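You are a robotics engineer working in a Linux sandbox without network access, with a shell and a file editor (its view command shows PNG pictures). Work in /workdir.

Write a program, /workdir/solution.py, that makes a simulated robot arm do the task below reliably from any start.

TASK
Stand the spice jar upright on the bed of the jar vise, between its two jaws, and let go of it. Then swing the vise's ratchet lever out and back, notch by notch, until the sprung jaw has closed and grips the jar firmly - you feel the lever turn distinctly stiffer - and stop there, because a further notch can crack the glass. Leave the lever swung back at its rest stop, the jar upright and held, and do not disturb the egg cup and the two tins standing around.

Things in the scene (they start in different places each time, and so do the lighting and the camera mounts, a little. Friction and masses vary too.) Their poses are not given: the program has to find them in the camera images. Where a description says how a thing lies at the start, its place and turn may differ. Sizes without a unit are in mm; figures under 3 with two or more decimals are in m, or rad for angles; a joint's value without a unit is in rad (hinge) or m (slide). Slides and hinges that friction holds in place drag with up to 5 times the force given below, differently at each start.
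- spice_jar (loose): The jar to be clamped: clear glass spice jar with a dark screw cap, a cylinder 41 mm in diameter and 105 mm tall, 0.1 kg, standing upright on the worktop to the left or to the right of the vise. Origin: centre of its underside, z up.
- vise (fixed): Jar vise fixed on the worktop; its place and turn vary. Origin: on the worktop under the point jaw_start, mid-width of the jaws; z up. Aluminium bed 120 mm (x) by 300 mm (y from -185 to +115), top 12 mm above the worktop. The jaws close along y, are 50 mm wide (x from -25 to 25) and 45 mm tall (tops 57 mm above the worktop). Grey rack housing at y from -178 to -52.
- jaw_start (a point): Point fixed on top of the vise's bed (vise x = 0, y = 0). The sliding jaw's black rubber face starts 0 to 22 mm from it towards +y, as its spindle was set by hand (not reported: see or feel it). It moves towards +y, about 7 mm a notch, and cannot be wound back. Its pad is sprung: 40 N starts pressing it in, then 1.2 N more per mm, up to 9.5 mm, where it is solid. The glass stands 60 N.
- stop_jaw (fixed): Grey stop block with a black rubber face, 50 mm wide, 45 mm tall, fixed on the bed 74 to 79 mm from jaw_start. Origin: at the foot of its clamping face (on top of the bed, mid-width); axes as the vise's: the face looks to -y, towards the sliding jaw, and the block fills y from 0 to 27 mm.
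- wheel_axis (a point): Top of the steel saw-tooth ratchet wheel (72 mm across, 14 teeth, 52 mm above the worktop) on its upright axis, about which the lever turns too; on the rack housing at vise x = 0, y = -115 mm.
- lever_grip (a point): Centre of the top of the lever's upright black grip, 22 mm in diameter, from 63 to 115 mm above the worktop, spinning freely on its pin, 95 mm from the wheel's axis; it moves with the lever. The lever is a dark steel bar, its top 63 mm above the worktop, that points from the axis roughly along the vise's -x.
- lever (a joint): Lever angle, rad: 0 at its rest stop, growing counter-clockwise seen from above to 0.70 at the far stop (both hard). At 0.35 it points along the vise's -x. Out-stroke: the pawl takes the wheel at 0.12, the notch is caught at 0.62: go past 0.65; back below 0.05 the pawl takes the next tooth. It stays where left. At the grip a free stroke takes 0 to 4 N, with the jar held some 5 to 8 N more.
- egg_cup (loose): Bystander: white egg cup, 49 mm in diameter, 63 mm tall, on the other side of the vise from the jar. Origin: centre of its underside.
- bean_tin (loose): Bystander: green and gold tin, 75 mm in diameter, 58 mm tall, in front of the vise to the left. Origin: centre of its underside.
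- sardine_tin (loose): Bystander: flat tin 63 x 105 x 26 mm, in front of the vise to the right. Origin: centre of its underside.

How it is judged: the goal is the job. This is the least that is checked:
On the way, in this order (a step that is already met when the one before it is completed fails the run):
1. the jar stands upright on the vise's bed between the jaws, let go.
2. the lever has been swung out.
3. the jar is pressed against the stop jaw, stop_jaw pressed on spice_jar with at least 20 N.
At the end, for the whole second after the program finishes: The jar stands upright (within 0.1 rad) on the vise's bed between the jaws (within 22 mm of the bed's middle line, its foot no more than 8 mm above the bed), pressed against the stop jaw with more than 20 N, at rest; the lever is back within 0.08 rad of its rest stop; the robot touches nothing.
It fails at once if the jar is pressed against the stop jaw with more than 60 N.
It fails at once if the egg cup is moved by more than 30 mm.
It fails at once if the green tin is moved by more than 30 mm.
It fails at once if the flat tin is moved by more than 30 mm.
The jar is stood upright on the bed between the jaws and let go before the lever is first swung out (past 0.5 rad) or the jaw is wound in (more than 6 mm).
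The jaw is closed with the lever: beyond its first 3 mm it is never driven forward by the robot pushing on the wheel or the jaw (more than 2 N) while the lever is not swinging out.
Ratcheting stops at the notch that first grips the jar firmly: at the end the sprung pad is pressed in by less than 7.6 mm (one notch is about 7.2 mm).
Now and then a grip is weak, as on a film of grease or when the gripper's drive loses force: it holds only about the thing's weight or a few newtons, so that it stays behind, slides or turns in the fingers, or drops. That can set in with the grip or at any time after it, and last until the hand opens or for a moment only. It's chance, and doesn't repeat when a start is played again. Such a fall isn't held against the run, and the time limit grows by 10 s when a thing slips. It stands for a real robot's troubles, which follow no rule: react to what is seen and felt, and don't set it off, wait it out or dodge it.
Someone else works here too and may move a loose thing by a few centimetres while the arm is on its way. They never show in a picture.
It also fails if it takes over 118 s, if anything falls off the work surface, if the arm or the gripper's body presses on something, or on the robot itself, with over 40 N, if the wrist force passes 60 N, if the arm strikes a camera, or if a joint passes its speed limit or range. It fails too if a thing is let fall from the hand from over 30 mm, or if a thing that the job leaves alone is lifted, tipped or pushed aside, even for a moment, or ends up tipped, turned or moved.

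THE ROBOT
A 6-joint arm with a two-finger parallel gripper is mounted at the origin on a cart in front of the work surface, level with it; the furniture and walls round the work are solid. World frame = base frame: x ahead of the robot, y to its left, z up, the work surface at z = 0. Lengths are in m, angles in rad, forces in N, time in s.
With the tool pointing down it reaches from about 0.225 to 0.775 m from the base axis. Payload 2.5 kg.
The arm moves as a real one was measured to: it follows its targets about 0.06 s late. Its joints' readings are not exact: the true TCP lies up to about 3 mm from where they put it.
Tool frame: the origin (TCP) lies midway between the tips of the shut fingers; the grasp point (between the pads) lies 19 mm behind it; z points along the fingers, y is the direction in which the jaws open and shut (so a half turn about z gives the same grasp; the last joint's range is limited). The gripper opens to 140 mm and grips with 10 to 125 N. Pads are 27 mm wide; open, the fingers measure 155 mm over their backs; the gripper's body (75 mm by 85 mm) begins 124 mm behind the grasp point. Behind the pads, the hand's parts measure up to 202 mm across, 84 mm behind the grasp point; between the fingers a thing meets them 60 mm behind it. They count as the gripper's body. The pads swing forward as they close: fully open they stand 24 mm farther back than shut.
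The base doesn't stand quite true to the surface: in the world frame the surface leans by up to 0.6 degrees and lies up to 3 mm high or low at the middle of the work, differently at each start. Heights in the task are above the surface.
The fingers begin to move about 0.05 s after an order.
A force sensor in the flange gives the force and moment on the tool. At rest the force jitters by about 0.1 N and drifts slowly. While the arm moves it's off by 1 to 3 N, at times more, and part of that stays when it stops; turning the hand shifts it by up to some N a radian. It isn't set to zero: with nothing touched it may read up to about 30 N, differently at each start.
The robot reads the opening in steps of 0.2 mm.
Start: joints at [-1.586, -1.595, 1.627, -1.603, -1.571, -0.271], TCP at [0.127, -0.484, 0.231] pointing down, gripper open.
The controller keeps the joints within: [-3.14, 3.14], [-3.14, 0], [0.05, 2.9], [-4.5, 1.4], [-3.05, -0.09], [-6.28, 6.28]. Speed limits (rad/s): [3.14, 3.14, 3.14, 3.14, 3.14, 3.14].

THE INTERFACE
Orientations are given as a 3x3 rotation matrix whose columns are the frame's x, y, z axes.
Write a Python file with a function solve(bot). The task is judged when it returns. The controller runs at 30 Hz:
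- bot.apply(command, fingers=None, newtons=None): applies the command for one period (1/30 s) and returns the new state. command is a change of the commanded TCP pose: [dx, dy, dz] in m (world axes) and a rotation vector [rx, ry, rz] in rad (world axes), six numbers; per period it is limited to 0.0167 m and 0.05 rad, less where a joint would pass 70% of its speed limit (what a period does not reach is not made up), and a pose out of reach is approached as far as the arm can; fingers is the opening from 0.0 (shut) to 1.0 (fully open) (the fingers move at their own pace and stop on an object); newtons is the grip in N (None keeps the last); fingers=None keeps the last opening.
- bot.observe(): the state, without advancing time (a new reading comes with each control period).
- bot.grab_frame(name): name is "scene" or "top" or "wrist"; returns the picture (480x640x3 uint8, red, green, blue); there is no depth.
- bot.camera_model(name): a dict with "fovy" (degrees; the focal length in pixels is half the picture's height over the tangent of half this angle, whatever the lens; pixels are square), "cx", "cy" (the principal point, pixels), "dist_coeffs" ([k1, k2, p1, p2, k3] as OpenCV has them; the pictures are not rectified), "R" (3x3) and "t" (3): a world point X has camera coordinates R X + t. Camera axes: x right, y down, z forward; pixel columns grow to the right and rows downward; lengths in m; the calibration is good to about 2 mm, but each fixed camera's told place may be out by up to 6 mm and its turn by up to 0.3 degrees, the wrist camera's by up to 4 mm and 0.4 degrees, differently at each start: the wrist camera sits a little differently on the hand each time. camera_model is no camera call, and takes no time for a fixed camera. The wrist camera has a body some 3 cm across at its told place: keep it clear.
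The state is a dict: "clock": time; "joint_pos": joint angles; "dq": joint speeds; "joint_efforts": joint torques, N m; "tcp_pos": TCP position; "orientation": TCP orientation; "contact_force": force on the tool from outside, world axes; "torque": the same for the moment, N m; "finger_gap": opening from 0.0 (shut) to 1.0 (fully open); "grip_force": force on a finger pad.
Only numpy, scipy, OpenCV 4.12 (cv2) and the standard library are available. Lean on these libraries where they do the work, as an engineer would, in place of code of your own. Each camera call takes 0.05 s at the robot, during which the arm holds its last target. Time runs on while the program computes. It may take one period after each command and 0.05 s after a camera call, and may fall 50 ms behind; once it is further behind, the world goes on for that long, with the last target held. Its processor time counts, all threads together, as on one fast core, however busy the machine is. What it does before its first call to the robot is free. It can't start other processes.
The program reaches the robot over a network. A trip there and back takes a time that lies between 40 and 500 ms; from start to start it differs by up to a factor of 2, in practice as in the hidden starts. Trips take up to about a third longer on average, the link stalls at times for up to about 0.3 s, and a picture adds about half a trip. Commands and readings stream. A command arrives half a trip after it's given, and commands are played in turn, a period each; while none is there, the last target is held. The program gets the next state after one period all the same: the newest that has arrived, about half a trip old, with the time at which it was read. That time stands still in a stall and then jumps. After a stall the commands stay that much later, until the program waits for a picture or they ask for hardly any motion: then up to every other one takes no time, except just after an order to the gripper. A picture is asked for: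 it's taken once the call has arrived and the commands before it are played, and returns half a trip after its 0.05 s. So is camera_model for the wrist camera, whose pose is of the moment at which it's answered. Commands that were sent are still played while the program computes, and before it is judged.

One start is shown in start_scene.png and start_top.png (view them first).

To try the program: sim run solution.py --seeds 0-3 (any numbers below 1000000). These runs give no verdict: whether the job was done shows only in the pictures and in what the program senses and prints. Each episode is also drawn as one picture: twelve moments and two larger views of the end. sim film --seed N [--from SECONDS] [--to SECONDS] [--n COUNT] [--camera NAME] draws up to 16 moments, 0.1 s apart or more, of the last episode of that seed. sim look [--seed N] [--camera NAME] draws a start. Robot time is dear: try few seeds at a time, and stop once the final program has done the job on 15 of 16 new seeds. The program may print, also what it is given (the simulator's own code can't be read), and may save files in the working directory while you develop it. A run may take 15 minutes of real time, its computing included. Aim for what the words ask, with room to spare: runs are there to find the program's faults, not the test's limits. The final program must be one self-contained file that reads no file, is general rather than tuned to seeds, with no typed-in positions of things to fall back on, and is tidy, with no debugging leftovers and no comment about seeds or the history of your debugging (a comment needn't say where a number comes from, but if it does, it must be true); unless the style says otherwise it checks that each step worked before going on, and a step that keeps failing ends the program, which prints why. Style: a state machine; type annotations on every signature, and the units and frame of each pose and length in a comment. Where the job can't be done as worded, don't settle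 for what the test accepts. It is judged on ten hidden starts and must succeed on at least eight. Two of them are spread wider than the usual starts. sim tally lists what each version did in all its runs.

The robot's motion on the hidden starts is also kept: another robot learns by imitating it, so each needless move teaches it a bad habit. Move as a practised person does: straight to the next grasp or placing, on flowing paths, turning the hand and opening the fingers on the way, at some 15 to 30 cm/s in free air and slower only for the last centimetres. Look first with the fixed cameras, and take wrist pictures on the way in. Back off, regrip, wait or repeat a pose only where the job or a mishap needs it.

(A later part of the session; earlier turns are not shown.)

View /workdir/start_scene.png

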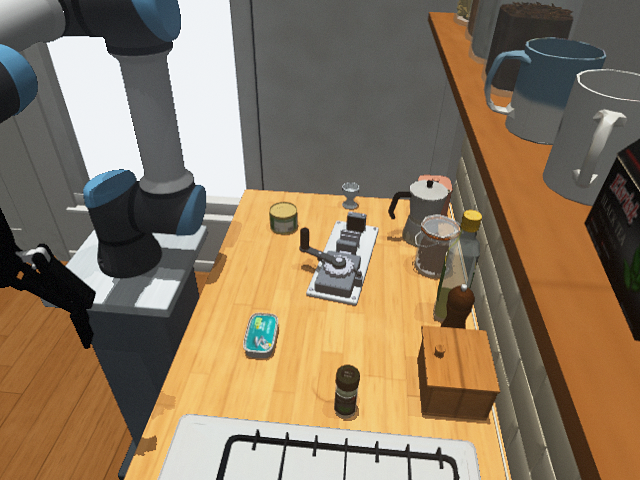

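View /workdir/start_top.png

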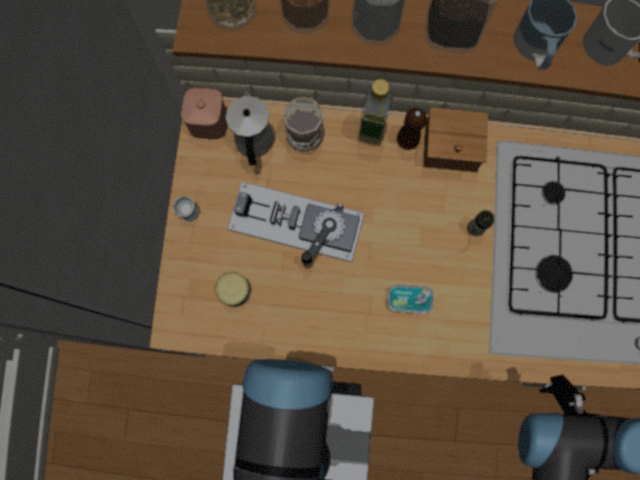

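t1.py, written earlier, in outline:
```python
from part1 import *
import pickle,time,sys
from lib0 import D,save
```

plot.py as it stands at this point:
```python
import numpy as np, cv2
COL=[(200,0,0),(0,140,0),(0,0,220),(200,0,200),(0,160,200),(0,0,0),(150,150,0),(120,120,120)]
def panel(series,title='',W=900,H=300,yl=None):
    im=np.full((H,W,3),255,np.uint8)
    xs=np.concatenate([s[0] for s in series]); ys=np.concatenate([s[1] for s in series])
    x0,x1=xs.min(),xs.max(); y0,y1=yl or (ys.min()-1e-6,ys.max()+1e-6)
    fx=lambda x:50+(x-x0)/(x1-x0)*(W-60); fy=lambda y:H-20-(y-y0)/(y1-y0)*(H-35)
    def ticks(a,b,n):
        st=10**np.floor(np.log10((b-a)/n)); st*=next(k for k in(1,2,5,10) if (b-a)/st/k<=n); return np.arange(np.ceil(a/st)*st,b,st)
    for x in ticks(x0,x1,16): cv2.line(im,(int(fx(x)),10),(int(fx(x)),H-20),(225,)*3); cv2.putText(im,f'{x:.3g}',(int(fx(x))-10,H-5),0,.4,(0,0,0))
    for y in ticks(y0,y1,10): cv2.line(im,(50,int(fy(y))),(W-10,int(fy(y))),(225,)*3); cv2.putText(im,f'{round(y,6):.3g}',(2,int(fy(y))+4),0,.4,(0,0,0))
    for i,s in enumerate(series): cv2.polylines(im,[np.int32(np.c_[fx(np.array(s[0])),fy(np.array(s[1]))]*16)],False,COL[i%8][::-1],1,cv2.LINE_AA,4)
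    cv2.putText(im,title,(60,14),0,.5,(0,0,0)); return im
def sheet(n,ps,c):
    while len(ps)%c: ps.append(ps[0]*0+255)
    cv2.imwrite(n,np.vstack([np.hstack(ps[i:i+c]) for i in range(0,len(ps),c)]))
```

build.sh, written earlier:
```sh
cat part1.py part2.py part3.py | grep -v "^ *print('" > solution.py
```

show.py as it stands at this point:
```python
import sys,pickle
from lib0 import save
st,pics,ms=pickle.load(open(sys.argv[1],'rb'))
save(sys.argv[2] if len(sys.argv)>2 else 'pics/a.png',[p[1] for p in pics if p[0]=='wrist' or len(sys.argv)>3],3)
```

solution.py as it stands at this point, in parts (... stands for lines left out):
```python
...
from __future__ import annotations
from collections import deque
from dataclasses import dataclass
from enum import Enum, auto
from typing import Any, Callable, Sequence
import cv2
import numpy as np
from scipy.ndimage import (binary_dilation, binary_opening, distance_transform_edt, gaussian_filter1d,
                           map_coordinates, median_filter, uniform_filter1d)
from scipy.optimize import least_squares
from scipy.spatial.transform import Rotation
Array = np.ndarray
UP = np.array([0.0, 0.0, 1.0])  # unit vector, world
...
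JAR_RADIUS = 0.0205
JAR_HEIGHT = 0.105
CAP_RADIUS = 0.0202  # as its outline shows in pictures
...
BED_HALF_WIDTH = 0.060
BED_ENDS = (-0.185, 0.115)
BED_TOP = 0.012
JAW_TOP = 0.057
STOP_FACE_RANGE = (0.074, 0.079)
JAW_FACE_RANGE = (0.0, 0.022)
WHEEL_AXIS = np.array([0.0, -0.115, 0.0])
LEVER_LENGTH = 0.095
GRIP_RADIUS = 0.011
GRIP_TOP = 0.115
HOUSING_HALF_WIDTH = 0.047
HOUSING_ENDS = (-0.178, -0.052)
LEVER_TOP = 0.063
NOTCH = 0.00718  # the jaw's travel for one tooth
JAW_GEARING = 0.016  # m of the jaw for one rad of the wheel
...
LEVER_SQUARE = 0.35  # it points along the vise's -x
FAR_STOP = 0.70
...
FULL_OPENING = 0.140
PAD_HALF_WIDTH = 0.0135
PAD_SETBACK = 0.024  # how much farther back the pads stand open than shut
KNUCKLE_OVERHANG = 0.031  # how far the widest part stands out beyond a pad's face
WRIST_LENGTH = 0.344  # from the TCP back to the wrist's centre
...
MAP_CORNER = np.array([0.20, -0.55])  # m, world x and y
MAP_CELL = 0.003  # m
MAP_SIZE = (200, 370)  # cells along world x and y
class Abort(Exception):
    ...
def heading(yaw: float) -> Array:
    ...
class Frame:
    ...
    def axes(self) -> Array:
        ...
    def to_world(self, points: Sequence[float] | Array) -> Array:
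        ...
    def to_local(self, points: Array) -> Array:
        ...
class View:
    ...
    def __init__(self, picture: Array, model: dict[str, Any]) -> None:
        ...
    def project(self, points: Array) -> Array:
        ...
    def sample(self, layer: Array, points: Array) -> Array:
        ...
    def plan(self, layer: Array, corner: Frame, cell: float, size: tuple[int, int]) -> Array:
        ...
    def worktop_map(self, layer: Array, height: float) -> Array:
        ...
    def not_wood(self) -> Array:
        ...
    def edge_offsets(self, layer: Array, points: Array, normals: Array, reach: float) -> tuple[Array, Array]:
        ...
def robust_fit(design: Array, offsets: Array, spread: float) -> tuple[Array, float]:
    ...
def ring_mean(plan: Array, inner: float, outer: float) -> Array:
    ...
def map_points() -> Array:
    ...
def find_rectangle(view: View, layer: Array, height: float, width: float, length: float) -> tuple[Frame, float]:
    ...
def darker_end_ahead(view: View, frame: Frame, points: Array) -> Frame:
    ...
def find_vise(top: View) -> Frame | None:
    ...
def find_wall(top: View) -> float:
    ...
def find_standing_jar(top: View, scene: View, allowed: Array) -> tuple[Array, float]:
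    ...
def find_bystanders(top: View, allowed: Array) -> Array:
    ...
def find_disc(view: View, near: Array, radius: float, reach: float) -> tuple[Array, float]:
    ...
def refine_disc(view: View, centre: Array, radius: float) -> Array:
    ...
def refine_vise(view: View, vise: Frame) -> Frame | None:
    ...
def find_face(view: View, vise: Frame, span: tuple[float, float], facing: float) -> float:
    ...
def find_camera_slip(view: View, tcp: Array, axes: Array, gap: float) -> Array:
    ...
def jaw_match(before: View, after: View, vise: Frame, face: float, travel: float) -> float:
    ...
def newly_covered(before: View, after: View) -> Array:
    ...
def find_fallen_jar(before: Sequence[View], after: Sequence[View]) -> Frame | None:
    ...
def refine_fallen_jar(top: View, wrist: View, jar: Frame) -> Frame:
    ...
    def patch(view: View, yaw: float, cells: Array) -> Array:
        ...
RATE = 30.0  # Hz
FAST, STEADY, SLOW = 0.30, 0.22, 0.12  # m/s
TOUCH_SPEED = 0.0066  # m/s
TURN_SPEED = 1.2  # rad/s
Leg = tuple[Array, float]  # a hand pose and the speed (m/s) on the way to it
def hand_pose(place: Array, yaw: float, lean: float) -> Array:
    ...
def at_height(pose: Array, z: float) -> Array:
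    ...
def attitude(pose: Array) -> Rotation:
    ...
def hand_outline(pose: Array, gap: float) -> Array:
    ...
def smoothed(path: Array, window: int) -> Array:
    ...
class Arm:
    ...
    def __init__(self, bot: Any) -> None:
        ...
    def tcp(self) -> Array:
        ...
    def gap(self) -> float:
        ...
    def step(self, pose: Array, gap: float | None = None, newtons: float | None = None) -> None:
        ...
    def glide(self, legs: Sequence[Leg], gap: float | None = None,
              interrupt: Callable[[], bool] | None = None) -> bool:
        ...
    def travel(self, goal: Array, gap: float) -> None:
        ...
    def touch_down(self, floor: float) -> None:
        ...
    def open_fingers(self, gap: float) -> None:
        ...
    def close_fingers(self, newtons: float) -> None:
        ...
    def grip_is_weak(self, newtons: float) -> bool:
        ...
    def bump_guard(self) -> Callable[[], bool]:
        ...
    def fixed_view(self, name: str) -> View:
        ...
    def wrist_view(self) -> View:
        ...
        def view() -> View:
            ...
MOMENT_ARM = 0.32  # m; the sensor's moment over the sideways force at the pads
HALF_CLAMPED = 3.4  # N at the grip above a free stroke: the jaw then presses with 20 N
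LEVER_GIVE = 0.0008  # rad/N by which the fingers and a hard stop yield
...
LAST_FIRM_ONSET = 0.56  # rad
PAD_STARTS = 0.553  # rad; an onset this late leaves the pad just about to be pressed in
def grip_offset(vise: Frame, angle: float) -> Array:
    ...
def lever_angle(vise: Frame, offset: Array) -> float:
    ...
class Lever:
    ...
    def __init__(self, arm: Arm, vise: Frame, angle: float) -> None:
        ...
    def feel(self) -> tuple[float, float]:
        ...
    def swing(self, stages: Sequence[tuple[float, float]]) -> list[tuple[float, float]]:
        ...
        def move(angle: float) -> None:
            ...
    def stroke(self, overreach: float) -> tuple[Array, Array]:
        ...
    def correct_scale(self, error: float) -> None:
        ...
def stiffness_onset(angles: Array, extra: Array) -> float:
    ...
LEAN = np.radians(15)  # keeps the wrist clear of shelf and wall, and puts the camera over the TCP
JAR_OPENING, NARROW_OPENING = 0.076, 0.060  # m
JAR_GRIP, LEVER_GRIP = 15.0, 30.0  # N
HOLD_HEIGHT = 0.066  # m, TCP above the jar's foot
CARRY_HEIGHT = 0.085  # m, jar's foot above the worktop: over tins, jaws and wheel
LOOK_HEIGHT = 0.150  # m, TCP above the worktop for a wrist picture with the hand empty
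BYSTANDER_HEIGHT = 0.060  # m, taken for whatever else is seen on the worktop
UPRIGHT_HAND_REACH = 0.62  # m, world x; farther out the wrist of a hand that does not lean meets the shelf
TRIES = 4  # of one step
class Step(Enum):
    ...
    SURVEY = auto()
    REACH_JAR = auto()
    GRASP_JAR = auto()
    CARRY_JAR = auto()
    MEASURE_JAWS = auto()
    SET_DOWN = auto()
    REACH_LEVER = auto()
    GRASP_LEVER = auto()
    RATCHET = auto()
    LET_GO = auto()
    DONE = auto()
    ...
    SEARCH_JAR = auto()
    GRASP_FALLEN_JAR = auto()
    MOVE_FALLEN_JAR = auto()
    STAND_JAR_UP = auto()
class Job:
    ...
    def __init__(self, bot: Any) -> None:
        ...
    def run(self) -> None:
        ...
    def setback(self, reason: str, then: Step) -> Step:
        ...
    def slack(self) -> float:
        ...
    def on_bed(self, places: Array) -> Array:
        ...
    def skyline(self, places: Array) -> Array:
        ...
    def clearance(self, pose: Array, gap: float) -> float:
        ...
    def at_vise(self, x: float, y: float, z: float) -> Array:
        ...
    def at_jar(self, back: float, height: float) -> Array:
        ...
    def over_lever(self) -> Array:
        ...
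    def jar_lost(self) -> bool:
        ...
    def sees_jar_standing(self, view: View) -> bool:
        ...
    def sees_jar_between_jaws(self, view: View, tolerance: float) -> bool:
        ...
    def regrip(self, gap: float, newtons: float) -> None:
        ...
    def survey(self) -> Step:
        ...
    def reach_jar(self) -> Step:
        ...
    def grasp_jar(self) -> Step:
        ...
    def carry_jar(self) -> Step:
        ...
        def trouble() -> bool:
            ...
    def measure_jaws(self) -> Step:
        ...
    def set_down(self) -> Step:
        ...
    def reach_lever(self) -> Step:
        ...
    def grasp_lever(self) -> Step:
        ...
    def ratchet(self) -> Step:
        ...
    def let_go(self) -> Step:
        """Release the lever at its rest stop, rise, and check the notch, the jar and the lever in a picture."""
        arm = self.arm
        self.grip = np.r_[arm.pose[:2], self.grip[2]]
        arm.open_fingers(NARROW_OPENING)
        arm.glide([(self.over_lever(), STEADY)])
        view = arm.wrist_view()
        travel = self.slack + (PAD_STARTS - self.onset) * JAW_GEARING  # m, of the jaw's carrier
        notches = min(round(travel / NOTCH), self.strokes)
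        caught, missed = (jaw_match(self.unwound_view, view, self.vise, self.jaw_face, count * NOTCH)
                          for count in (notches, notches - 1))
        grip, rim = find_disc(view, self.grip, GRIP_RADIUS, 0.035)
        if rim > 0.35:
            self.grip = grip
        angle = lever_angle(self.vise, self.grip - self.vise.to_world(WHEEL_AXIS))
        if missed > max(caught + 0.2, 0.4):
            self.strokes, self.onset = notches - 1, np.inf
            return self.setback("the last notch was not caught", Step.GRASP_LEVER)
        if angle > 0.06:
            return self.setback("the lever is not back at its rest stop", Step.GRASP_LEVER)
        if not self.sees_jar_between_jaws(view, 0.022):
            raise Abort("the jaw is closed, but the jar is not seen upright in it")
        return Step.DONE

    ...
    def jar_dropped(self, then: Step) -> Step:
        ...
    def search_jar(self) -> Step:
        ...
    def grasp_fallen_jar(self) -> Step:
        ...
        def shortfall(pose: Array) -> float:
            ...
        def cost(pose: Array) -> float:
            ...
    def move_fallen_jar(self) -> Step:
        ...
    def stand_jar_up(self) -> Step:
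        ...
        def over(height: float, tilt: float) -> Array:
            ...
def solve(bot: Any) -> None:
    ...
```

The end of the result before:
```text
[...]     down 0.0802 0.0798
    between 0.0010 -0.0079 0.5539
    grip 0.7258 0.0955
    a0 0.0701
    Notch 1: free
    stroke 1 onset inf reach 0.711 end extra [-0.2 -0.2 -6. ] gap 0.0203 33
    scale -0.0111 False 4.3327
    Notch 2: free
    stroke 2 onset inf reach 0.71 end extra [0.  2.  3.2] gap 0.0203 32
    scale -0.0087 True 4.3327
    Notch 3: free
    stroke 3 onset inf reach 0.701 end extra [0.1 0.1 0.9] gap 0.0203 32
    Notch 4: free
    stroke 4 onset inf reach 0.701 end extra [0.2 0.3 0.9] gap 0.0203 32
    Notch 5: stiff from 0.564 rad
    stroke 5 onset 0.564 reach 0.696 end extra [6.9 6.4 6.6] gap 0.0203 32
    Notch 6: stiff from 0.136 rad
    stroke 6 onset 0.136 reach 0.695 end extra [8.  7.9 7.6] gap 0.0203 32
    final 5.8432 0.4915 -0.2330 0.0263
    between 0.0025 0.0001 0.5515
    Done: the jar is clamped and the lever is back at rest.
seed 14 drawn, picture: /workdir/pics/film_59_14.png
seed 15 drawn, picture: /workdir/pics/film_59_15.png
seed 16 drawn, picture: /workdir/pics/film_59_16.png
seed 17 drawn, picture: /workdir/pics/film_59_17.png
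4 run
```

```bash
cd /workdir; cat part1.py part2.py part3.py > full.py; cat > t5.py <<'E'
from full import *
from t1 import wview
import pickle
T={14:(.0447,-.0142),15:(.0706,-.03),16:(.047,-.0067),17:(.0701,-.0255),8:(.0367,.0197),10:(.033,-.0014),11:(.0803,-.0088),13:(.0704,-.0135),7:(.0594,-.0084),2:(.0448,-.019),3:(.0524,-.0076),4:(.062,-.0094),1:(.0202,.0072)}
E=[]
for seed,(a0,e) in T.items():
    st,pics,ms=pickle.load(open(f'logs/s{seed}.pkl','rb')); M={m[0]:m[1] for m in ms}
    v=refine_vise(wview(pics,ms,-3)[0],find_vise(View(pics[0][1],M['top']))); w,s=wview(pics,ms,-2)
    g,_=find_disc(w,v.to_world(WHEEL_AXIS)+grip_offset(v,0)+.115*UP,.011,.025); row=[]
    for r in(.016,.017,.018):
        h,rim=find_disc(w,v.to_world(WHEEL_AXIS)+.063*UP,r,.008); row+=[rim,lever_angle(v,g-h)-a0-e]
    E.append([-e]+row+list(v.to_local(h)[:2]-WHEEL_AXIS[:2])+[np.linalg.norm((g-h)[:2])])
np.set_printoptions(precision=4,suppress=True,linewidth=150); E=np.array(E); print(E); print(E.mean(0)); print(E.std(0))
E
python3 t5.py
```

```text
[[ 0.0142  0.4568 -0.0063  0.6144 -0.0063  0.6226 -0.0063 -0.0003 -0.002   0.0966]
 [ 0.03    0.4984 -0.0171  0.6223 -0.0171  0.5741 -0.0171 -0.0012 -0.0043  0.0948]
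 [ 0.0067  0.4213 -0.0168  0.6016 -0.0168  0.6044 -0.0168 -0.0007 -0.0021  0.0949]
 [ 0.0255  0.4651 -0.0075  0.6271 -0.0037  0.6281 -0.0075 -0.0008 -0.0031  0.0957]
 [-0.0197  0.4752 -0.0231  0.6267 -0.0196  0.6139 -0.0196  0.      0.      0.0958]
 [ 0.0014  0.4348 -0.0033  0.61   -0.0033  0.6325 -0.0033 -0.001  -0.0001  0.0958]
 [ 0.0088  0.5289 -0.0285  0.6456 -0.0285  0.6049 -0.0285 -0.0013 -0.0033  0.0961]
 [ 0.0135  0.4171 -0.0099  0.5948 -0.0099  0.5897 -0.0099 -0.0008 -0.0021  0.0952]
 [ 0.0084  0.4646 -0.004   0.6218 -0.004   0.628  -0.004  -0.003  -0.0003  0.0951]
 [ 0.019   0.4107 -0.0348  0.588  -0.0258  0.6254 -0.0258 -0.0003 -0.0041  0.095 ]
 [ 0.0076  0.4802  0.0088  0.6371  0.0115  0.6237  0.0115 -0.001   0.      0.0955]
 [ 0.0094  0.444  -0.0055  0.6111 -0.0099  0.5974 -0.0099 -0.0006 -0.0021  0.0962]
 [-0.0072  0.3996  0.004   0.5772  0.0052  0.5899  0.0052  0.0002  0.001   0.0956]]
[ 0.009   0.4536 -0.0111  0.6137 -0.0099  0.6103 -0.0101 -0.0008 -0.0017  0.0956]
[0.0124 0.0358 0.012  0.0187 0.0111 0.0177 0.011  0.0008 0.0016 0.0005]
```

```bash
cd /workdir; python3 - <<'E'
s=open('part3.py').read()
a="        angle = lever_angle(self.vise, self.grip - self.vise.to_world(WHEEL_AXIS))\n        print('final'"
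assert a in s
s=s.replace(a,"        angle = lever_angle(self.vise, self.grip - self.lever.centre)\n        print('final'")
open('part3.py','w').write(s)
E
sh build.sh; sim run solution.py --seeds 100-107 | sed 's/(forces smoothed.*limit)//'
```

```text
seed 100: ran (23.12 s, 0.07 s of it while the program computed)
  peaks : {'wrist_N': 17.01, 'joint_speed': 0.22}
  printed:
    Notch 1: free
    Notch 2: free
    Notch 3: free
    Notch 4: free
    Notch 5: stiff from 0.393 rad
    Done: the jar is clamped and the lever is back at rest.
seed 101: ran (23.93 s, 0.07 s of it while the program computed)
  peaks : {'wrist_N': 25.34, 'joint_speed': 0.29}
  printed:
    Notch 1: free
    Notch 2: free
    Notch 3: free
    Notch 4: free
    Notch 5: stiff from 0.447 rad
    Done: the jar is clamped and the lever is back at rest.
seed 102: ran (23.49 s, 0.07 s of it while the program computed)
  peaks : {'wrist_N': 14.48, 'joint_speed': 0.22}; upsets: ['spice_jar was moved 26 mm at 2.2 s']
  printed:
    Notch 1: free
    Notch 2: free
    Notch 3: free
    Notch 4: free
    Notch 5: stiff from 0.276 rad
    Done: the jar is clamped and the lever is back at rest.
seed 103: ran (27.57 s, 0.07 s of it while the program computed)
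  peaks : {'wrist_N': 27.28, 'joint_speed': 0.31}; upsets: ['spice_jar was moved 18 mm at 3.9 s']
  printed:
    8.1 s, CARRY_JAR: the grip on the jar was weak
    9.8 s, CARRY_JAR: the grip on the jar was weak
    Notch 1: free
    Notch 2: free
    Notch 3: free
    Notch 4: stiff from 0.346 rad
    Done: the jar is clamped and the lever is back at rest.
seed 104: ran (19.6 s, 0.07 s of it while the program computed)
  peaks : {'wrist_N': 14.8, 'joint_speed': 0.23}
  printed:
    Notch 1: free
    Notch 2: free
    Notch 3: stiff from 0.467 rad
    Done: the jar is clamped and the lever is back at rest.
seed 105: ran (25.88 s, 0.06 s of it while the program computed)
  peaks : {'wrist_N': 22.18, 'joint_speed': 0.3}; upsets: ['spice_jar was moved 29 mm at 3.9 s']
  printed:
    Notch 1: free
    Notch 2: free
    Notch 3: free
    Notch 4: stiff from 0.590 rad
    Notch 5: stiff from 0.140 rad
    Done: the jar is clamped and the lever is back at rest.
seed 106: ran (23.44 s, 0.07 s of it while the program computed)
  peaks : {'wrist_N': 18.26, 'joint_speed': 0.28}
  printed:
    Notch 1: free
    Notch 2: free
    Notch 3: free
    Notch 4: free
    Notch 5: stiff from 0.437 rad
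    Done: the jar is clamped and the lever is back at rest.
seed 107: ran (21.15 s, 0.07 s of it while the program computed)
  peaks : {'wrist_N': 26.17, 'joint_speed': 0.28}
  printed:
    Notch 1: free
    Notch 2: free
    Notch 3: stiff from 0.273 rad
    Done: the jar is clamped and the lever is back at rest.
seed 100 drawn, picture: /workdir/pics/film_67_100.png
seed 101 drawn, picture: /workdir/pics/film_67_101.png
seed 102 drawn, picture: /workdir/pics/film_67_102.png
seed 103 drawn, picture: /workdir/pics/film_67_103.png
seed 104 drawn, picture: /workdir/pics/film_67_104.png
seed 105 drawn, picture: /workdir/pics/film_67_105.png
seed 106 drawn, picture: /workdir/pics/film_67_106.png
seed 107 drawn, picture: /workdir/pics/film_67_107.png
8 run
```

```bash
cd /workdir; sim film --seed 103 --from 5.8 --to 11.8 --n 16 --camera wrist; sim run solution.py --seeds 108-115 | sed 's/(forces smoothed.*limit)//' | grep -v ": free"
```

View /workdir/pics/film_67_103.png

```text
picture: /workdir/pics/part_4_103.png
seed 108: ran (20.08 s, 0.07 s of it while the program computed)
  peaks : {'wrist_N': 15.53, 'joint_speed': 0.24}; upsets: ['spice_jar was moved 27 mm at 2.4 s']
  printed:
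    Notch 3: stiff from 0.538 rad
    Done: the jar is clamped and the lever is back at rest.
seed 109: ran (18.23 s, 0.08 s of it while the program computed)
  peaks : {'wrist_N': 26.79, 'joint_speed': 0.24}
  printed:
    Notch 2: stiff from 0.500 rad
    Done: the jar is clamped and the lever is back at rest.
seed 110: ran (22.4 s, 0.07 s of it while the program computed)
  peaks : {'wrist_N': 19.0, 'joint_speed': 0.27}
  printed:
    Notch 4: stiff from 0.214 rad
    Done: the jar is clamped and the lever is back at rest.
seed 111: ran (25.71 s, 0.07 s of it while the program computed)
  peaks : {'wrist_N': 36.72, 'joint_speed': 0.29}
  printed:
    Notch 5: stiff from 0.226 rad
    Done: the jar is clamped and the lever is back at rest.
seed 112: ran (19.82 s, 0.07 s of it while the program computed)
  peaks : {'wrist_N': 26.12, 'joint_speed': 0.21}
  printed:
    Notch 3: stiff from 0.529 rad
    Done: the jar is clamped and the lever is back at rest.
seed 113: ran (22.52 s, 0.07 s of it while the program computed)
  peaks : {'wrist_N': 16.06, 'joint_speed': 0.22}
  printed:
    Notch 4: stiff from 0.326 rad
    Done: the jar is clamped and the lever is back at rest.
seed 114: ran (24.12 s, 0.07 s of it while the program computed)
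  peaks : {'wrist_N': 25.85, 'joint_speed': 0.24}
  printed:
    Notch 5: stiff from 0.523 rad
    Done: the jar is clamped and the lever is back at rest.
seed 115: ran (20.62 s, 0.07 s of it while the program computed)
  peaks : {'wrist_N': 20.69, 'joint_speed': 0.27}
  printed:
    Notch 4: stiff from 0.362 rad
    Done: the jar is clamped and the lever is back at rest.
seed 108 drawn, picture: /workdir/pics/film_75_108.png
seed 109 drawn, picture: /workdir/pics/film_75_109.png
seed 110 drawn, picture: /workdir/pics/film_75_110.png
seed 111 drawn, picture: /workdir/pics/film_75_111.png
seed 112 drawn, picture: /workdir/pics/film_75_112.png
seed 113 drawn, picture: /workdir/pics/film_75_113.png
seed 114 drawn, picture: /workdir/pics/film_75_114.png
seed 115 drawn, picture: /workdir/pics/film_75_115.png
8 run
```

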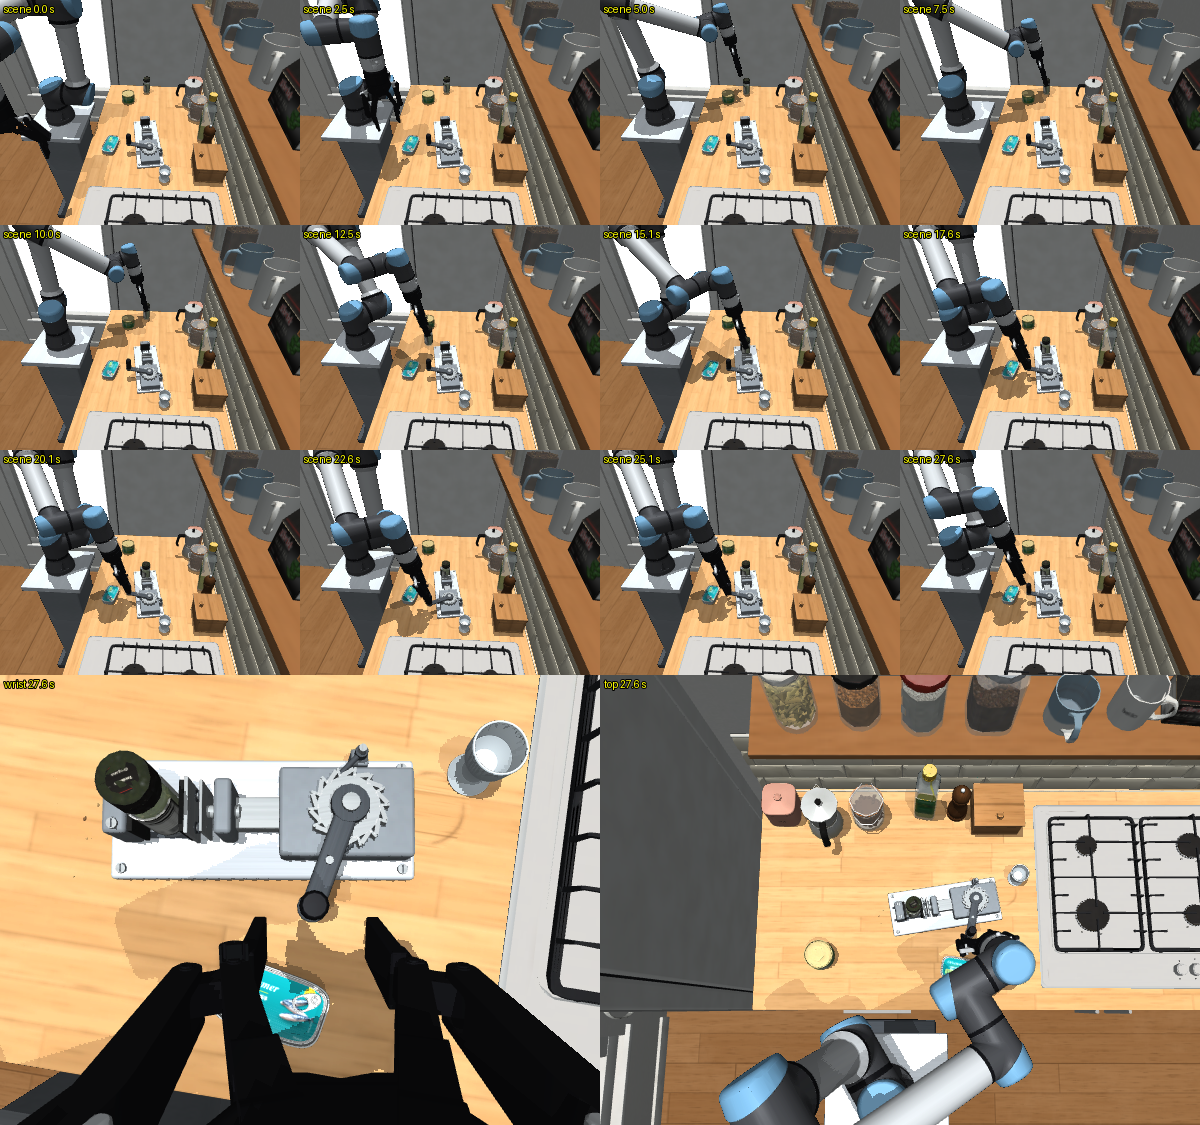

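```bash
cd /workdir; python3 - <<'E'
import cv2,glob,numpy as np
from plot import sheet
ims=[]
for s in range(100,116):
    im=cv2.imread(glob.glob(f'pics/film_*_{s}.png')[0])[675:]; c=cv2.resize(im[50:270,60:460],None,fx=1.2,fy=1.2); cv2.putText(c,str(s),(400,250),0,.8,(0,0,255),2); ims.append(c)
sheet('pics/a.png',ims,4)
E
sim tally | tail -25; python3 - <<'E'
import ast
t=ast.parse(open('/workdir/solution.py').read())
print([f.name for f in ast.walk(t) if isinstance(f,ast.FunctionDef) and (f.returns is None or any(a.annotation is None for a in f.args.args if a.arg!='self'))])
src=open('/workdir/solution.py').read()
import re
names=[n.id for x in t.body if isinstance(x,ast.Assign) for n in ast.walk(x.targets[0]) if isinstance(n,ast.Name)]+[a.name for x in t.body if isinstance(x,ast.ImportFrom) for a in x.names]+[f.name for f in ast.walk(t) if isinstance(f,ast.FunctionDef)]
print([n for n in names if len(re.findall(r'\b'+n+r'\b',src))<2], 'seed' in src.lower())
E
```

View /workdir/pics/a.png

View /workdir/pics/part_4_103.png

```text
versions 1-3: 23 runs
version 4, ex3.py: 2 runs, on seeds 0-1; peak wrist force 30 N, highest fall 0 mm, largest shift of a thing to be left alone 0 mm
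version 5, dev.py: 4 runs, on seeds 1-4; peak wrist force 19 N, highest fall 0 mm, largest shift of a thing to be left alone 0 mm
version 6, dev.py: 6 runs, on seeds 1-6; peak wrist force 29 N, highest fall 0 mm, largest shift of a thing to be left alone 0 mm
version 7, dev.py: 2 runs, on seeds 5-6; peak wrist force 5 N, highest fall 56 mm, largest shift of a thing to be left alone 0 mm
version 8, dev.py: 2 runs, on seeds 5-6; peak wrist force 58 N, highest fall 27 mm, largest shift of a thing to be left alone 0 mm
version 9, dev.py: 2 runs, on seeds 5-6; peak wrist force 9 N, highest fall 970 mm, largest shift of a thing to be left alone 0 mm
version 10, dev.py: 3 runs, on seeds 5-7; peak wrist force 55 N, highest fall 6 mm, largest shift of a thing to be left alone 0 mm
version 11, dev.py: 2 runs, on seeds 6-7; peak wrist force 16 N, highest fall 0 mm, largest shift of a thing to be left alone 0 mm
version 12, dev.py: 6 runs, on seeds 8-13; peak wrist force 34 N, highest fall 0 mm, largest shift of a thing to be left alone 0 mm
version 13, dev.py: 3 runs, on seeds 6,9,12; peak wrist force 34 N, highest fall 0 mm, largest shift of a thing to be left alone 0 mm
version 14, dev.py: 4 runs, on seeds 14-17; peak wrist force 23 N, highest fall 0 mm, largest shift of a thing to be left alone 0 mm
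version 15, solution.py as it stands: 16 runs, on seeds 100-115; peak wrist force 37 N, highest fall 0 mm, largest shift of a thing to be left alone 0 mm
[]
['annotations', 'solve'] False
```

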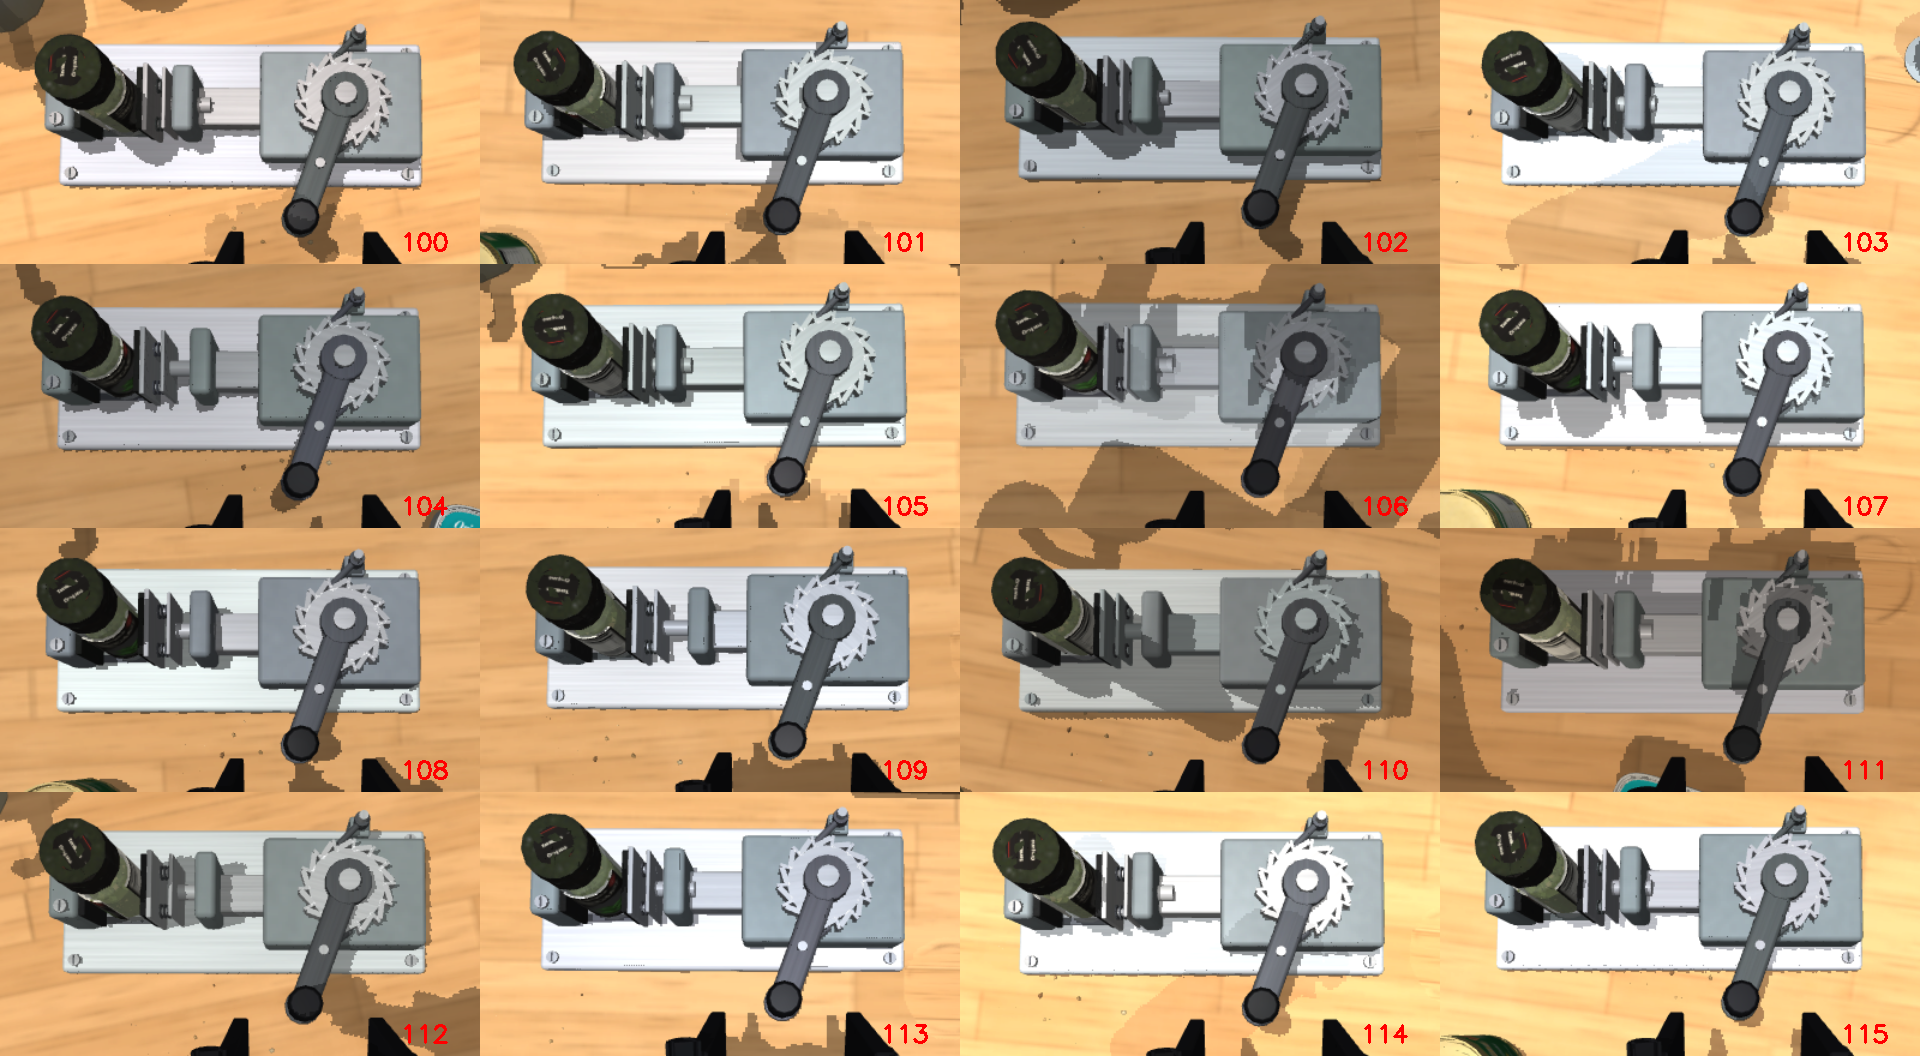

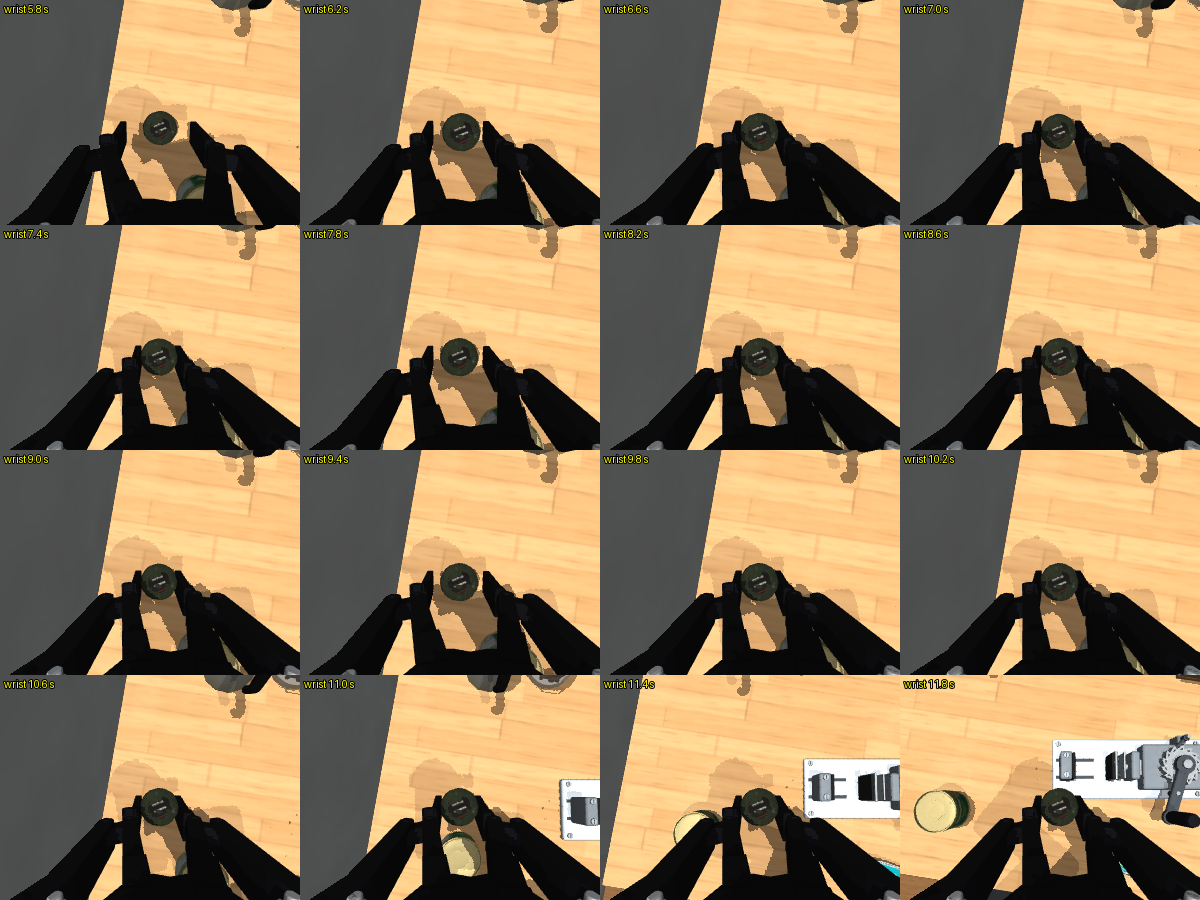

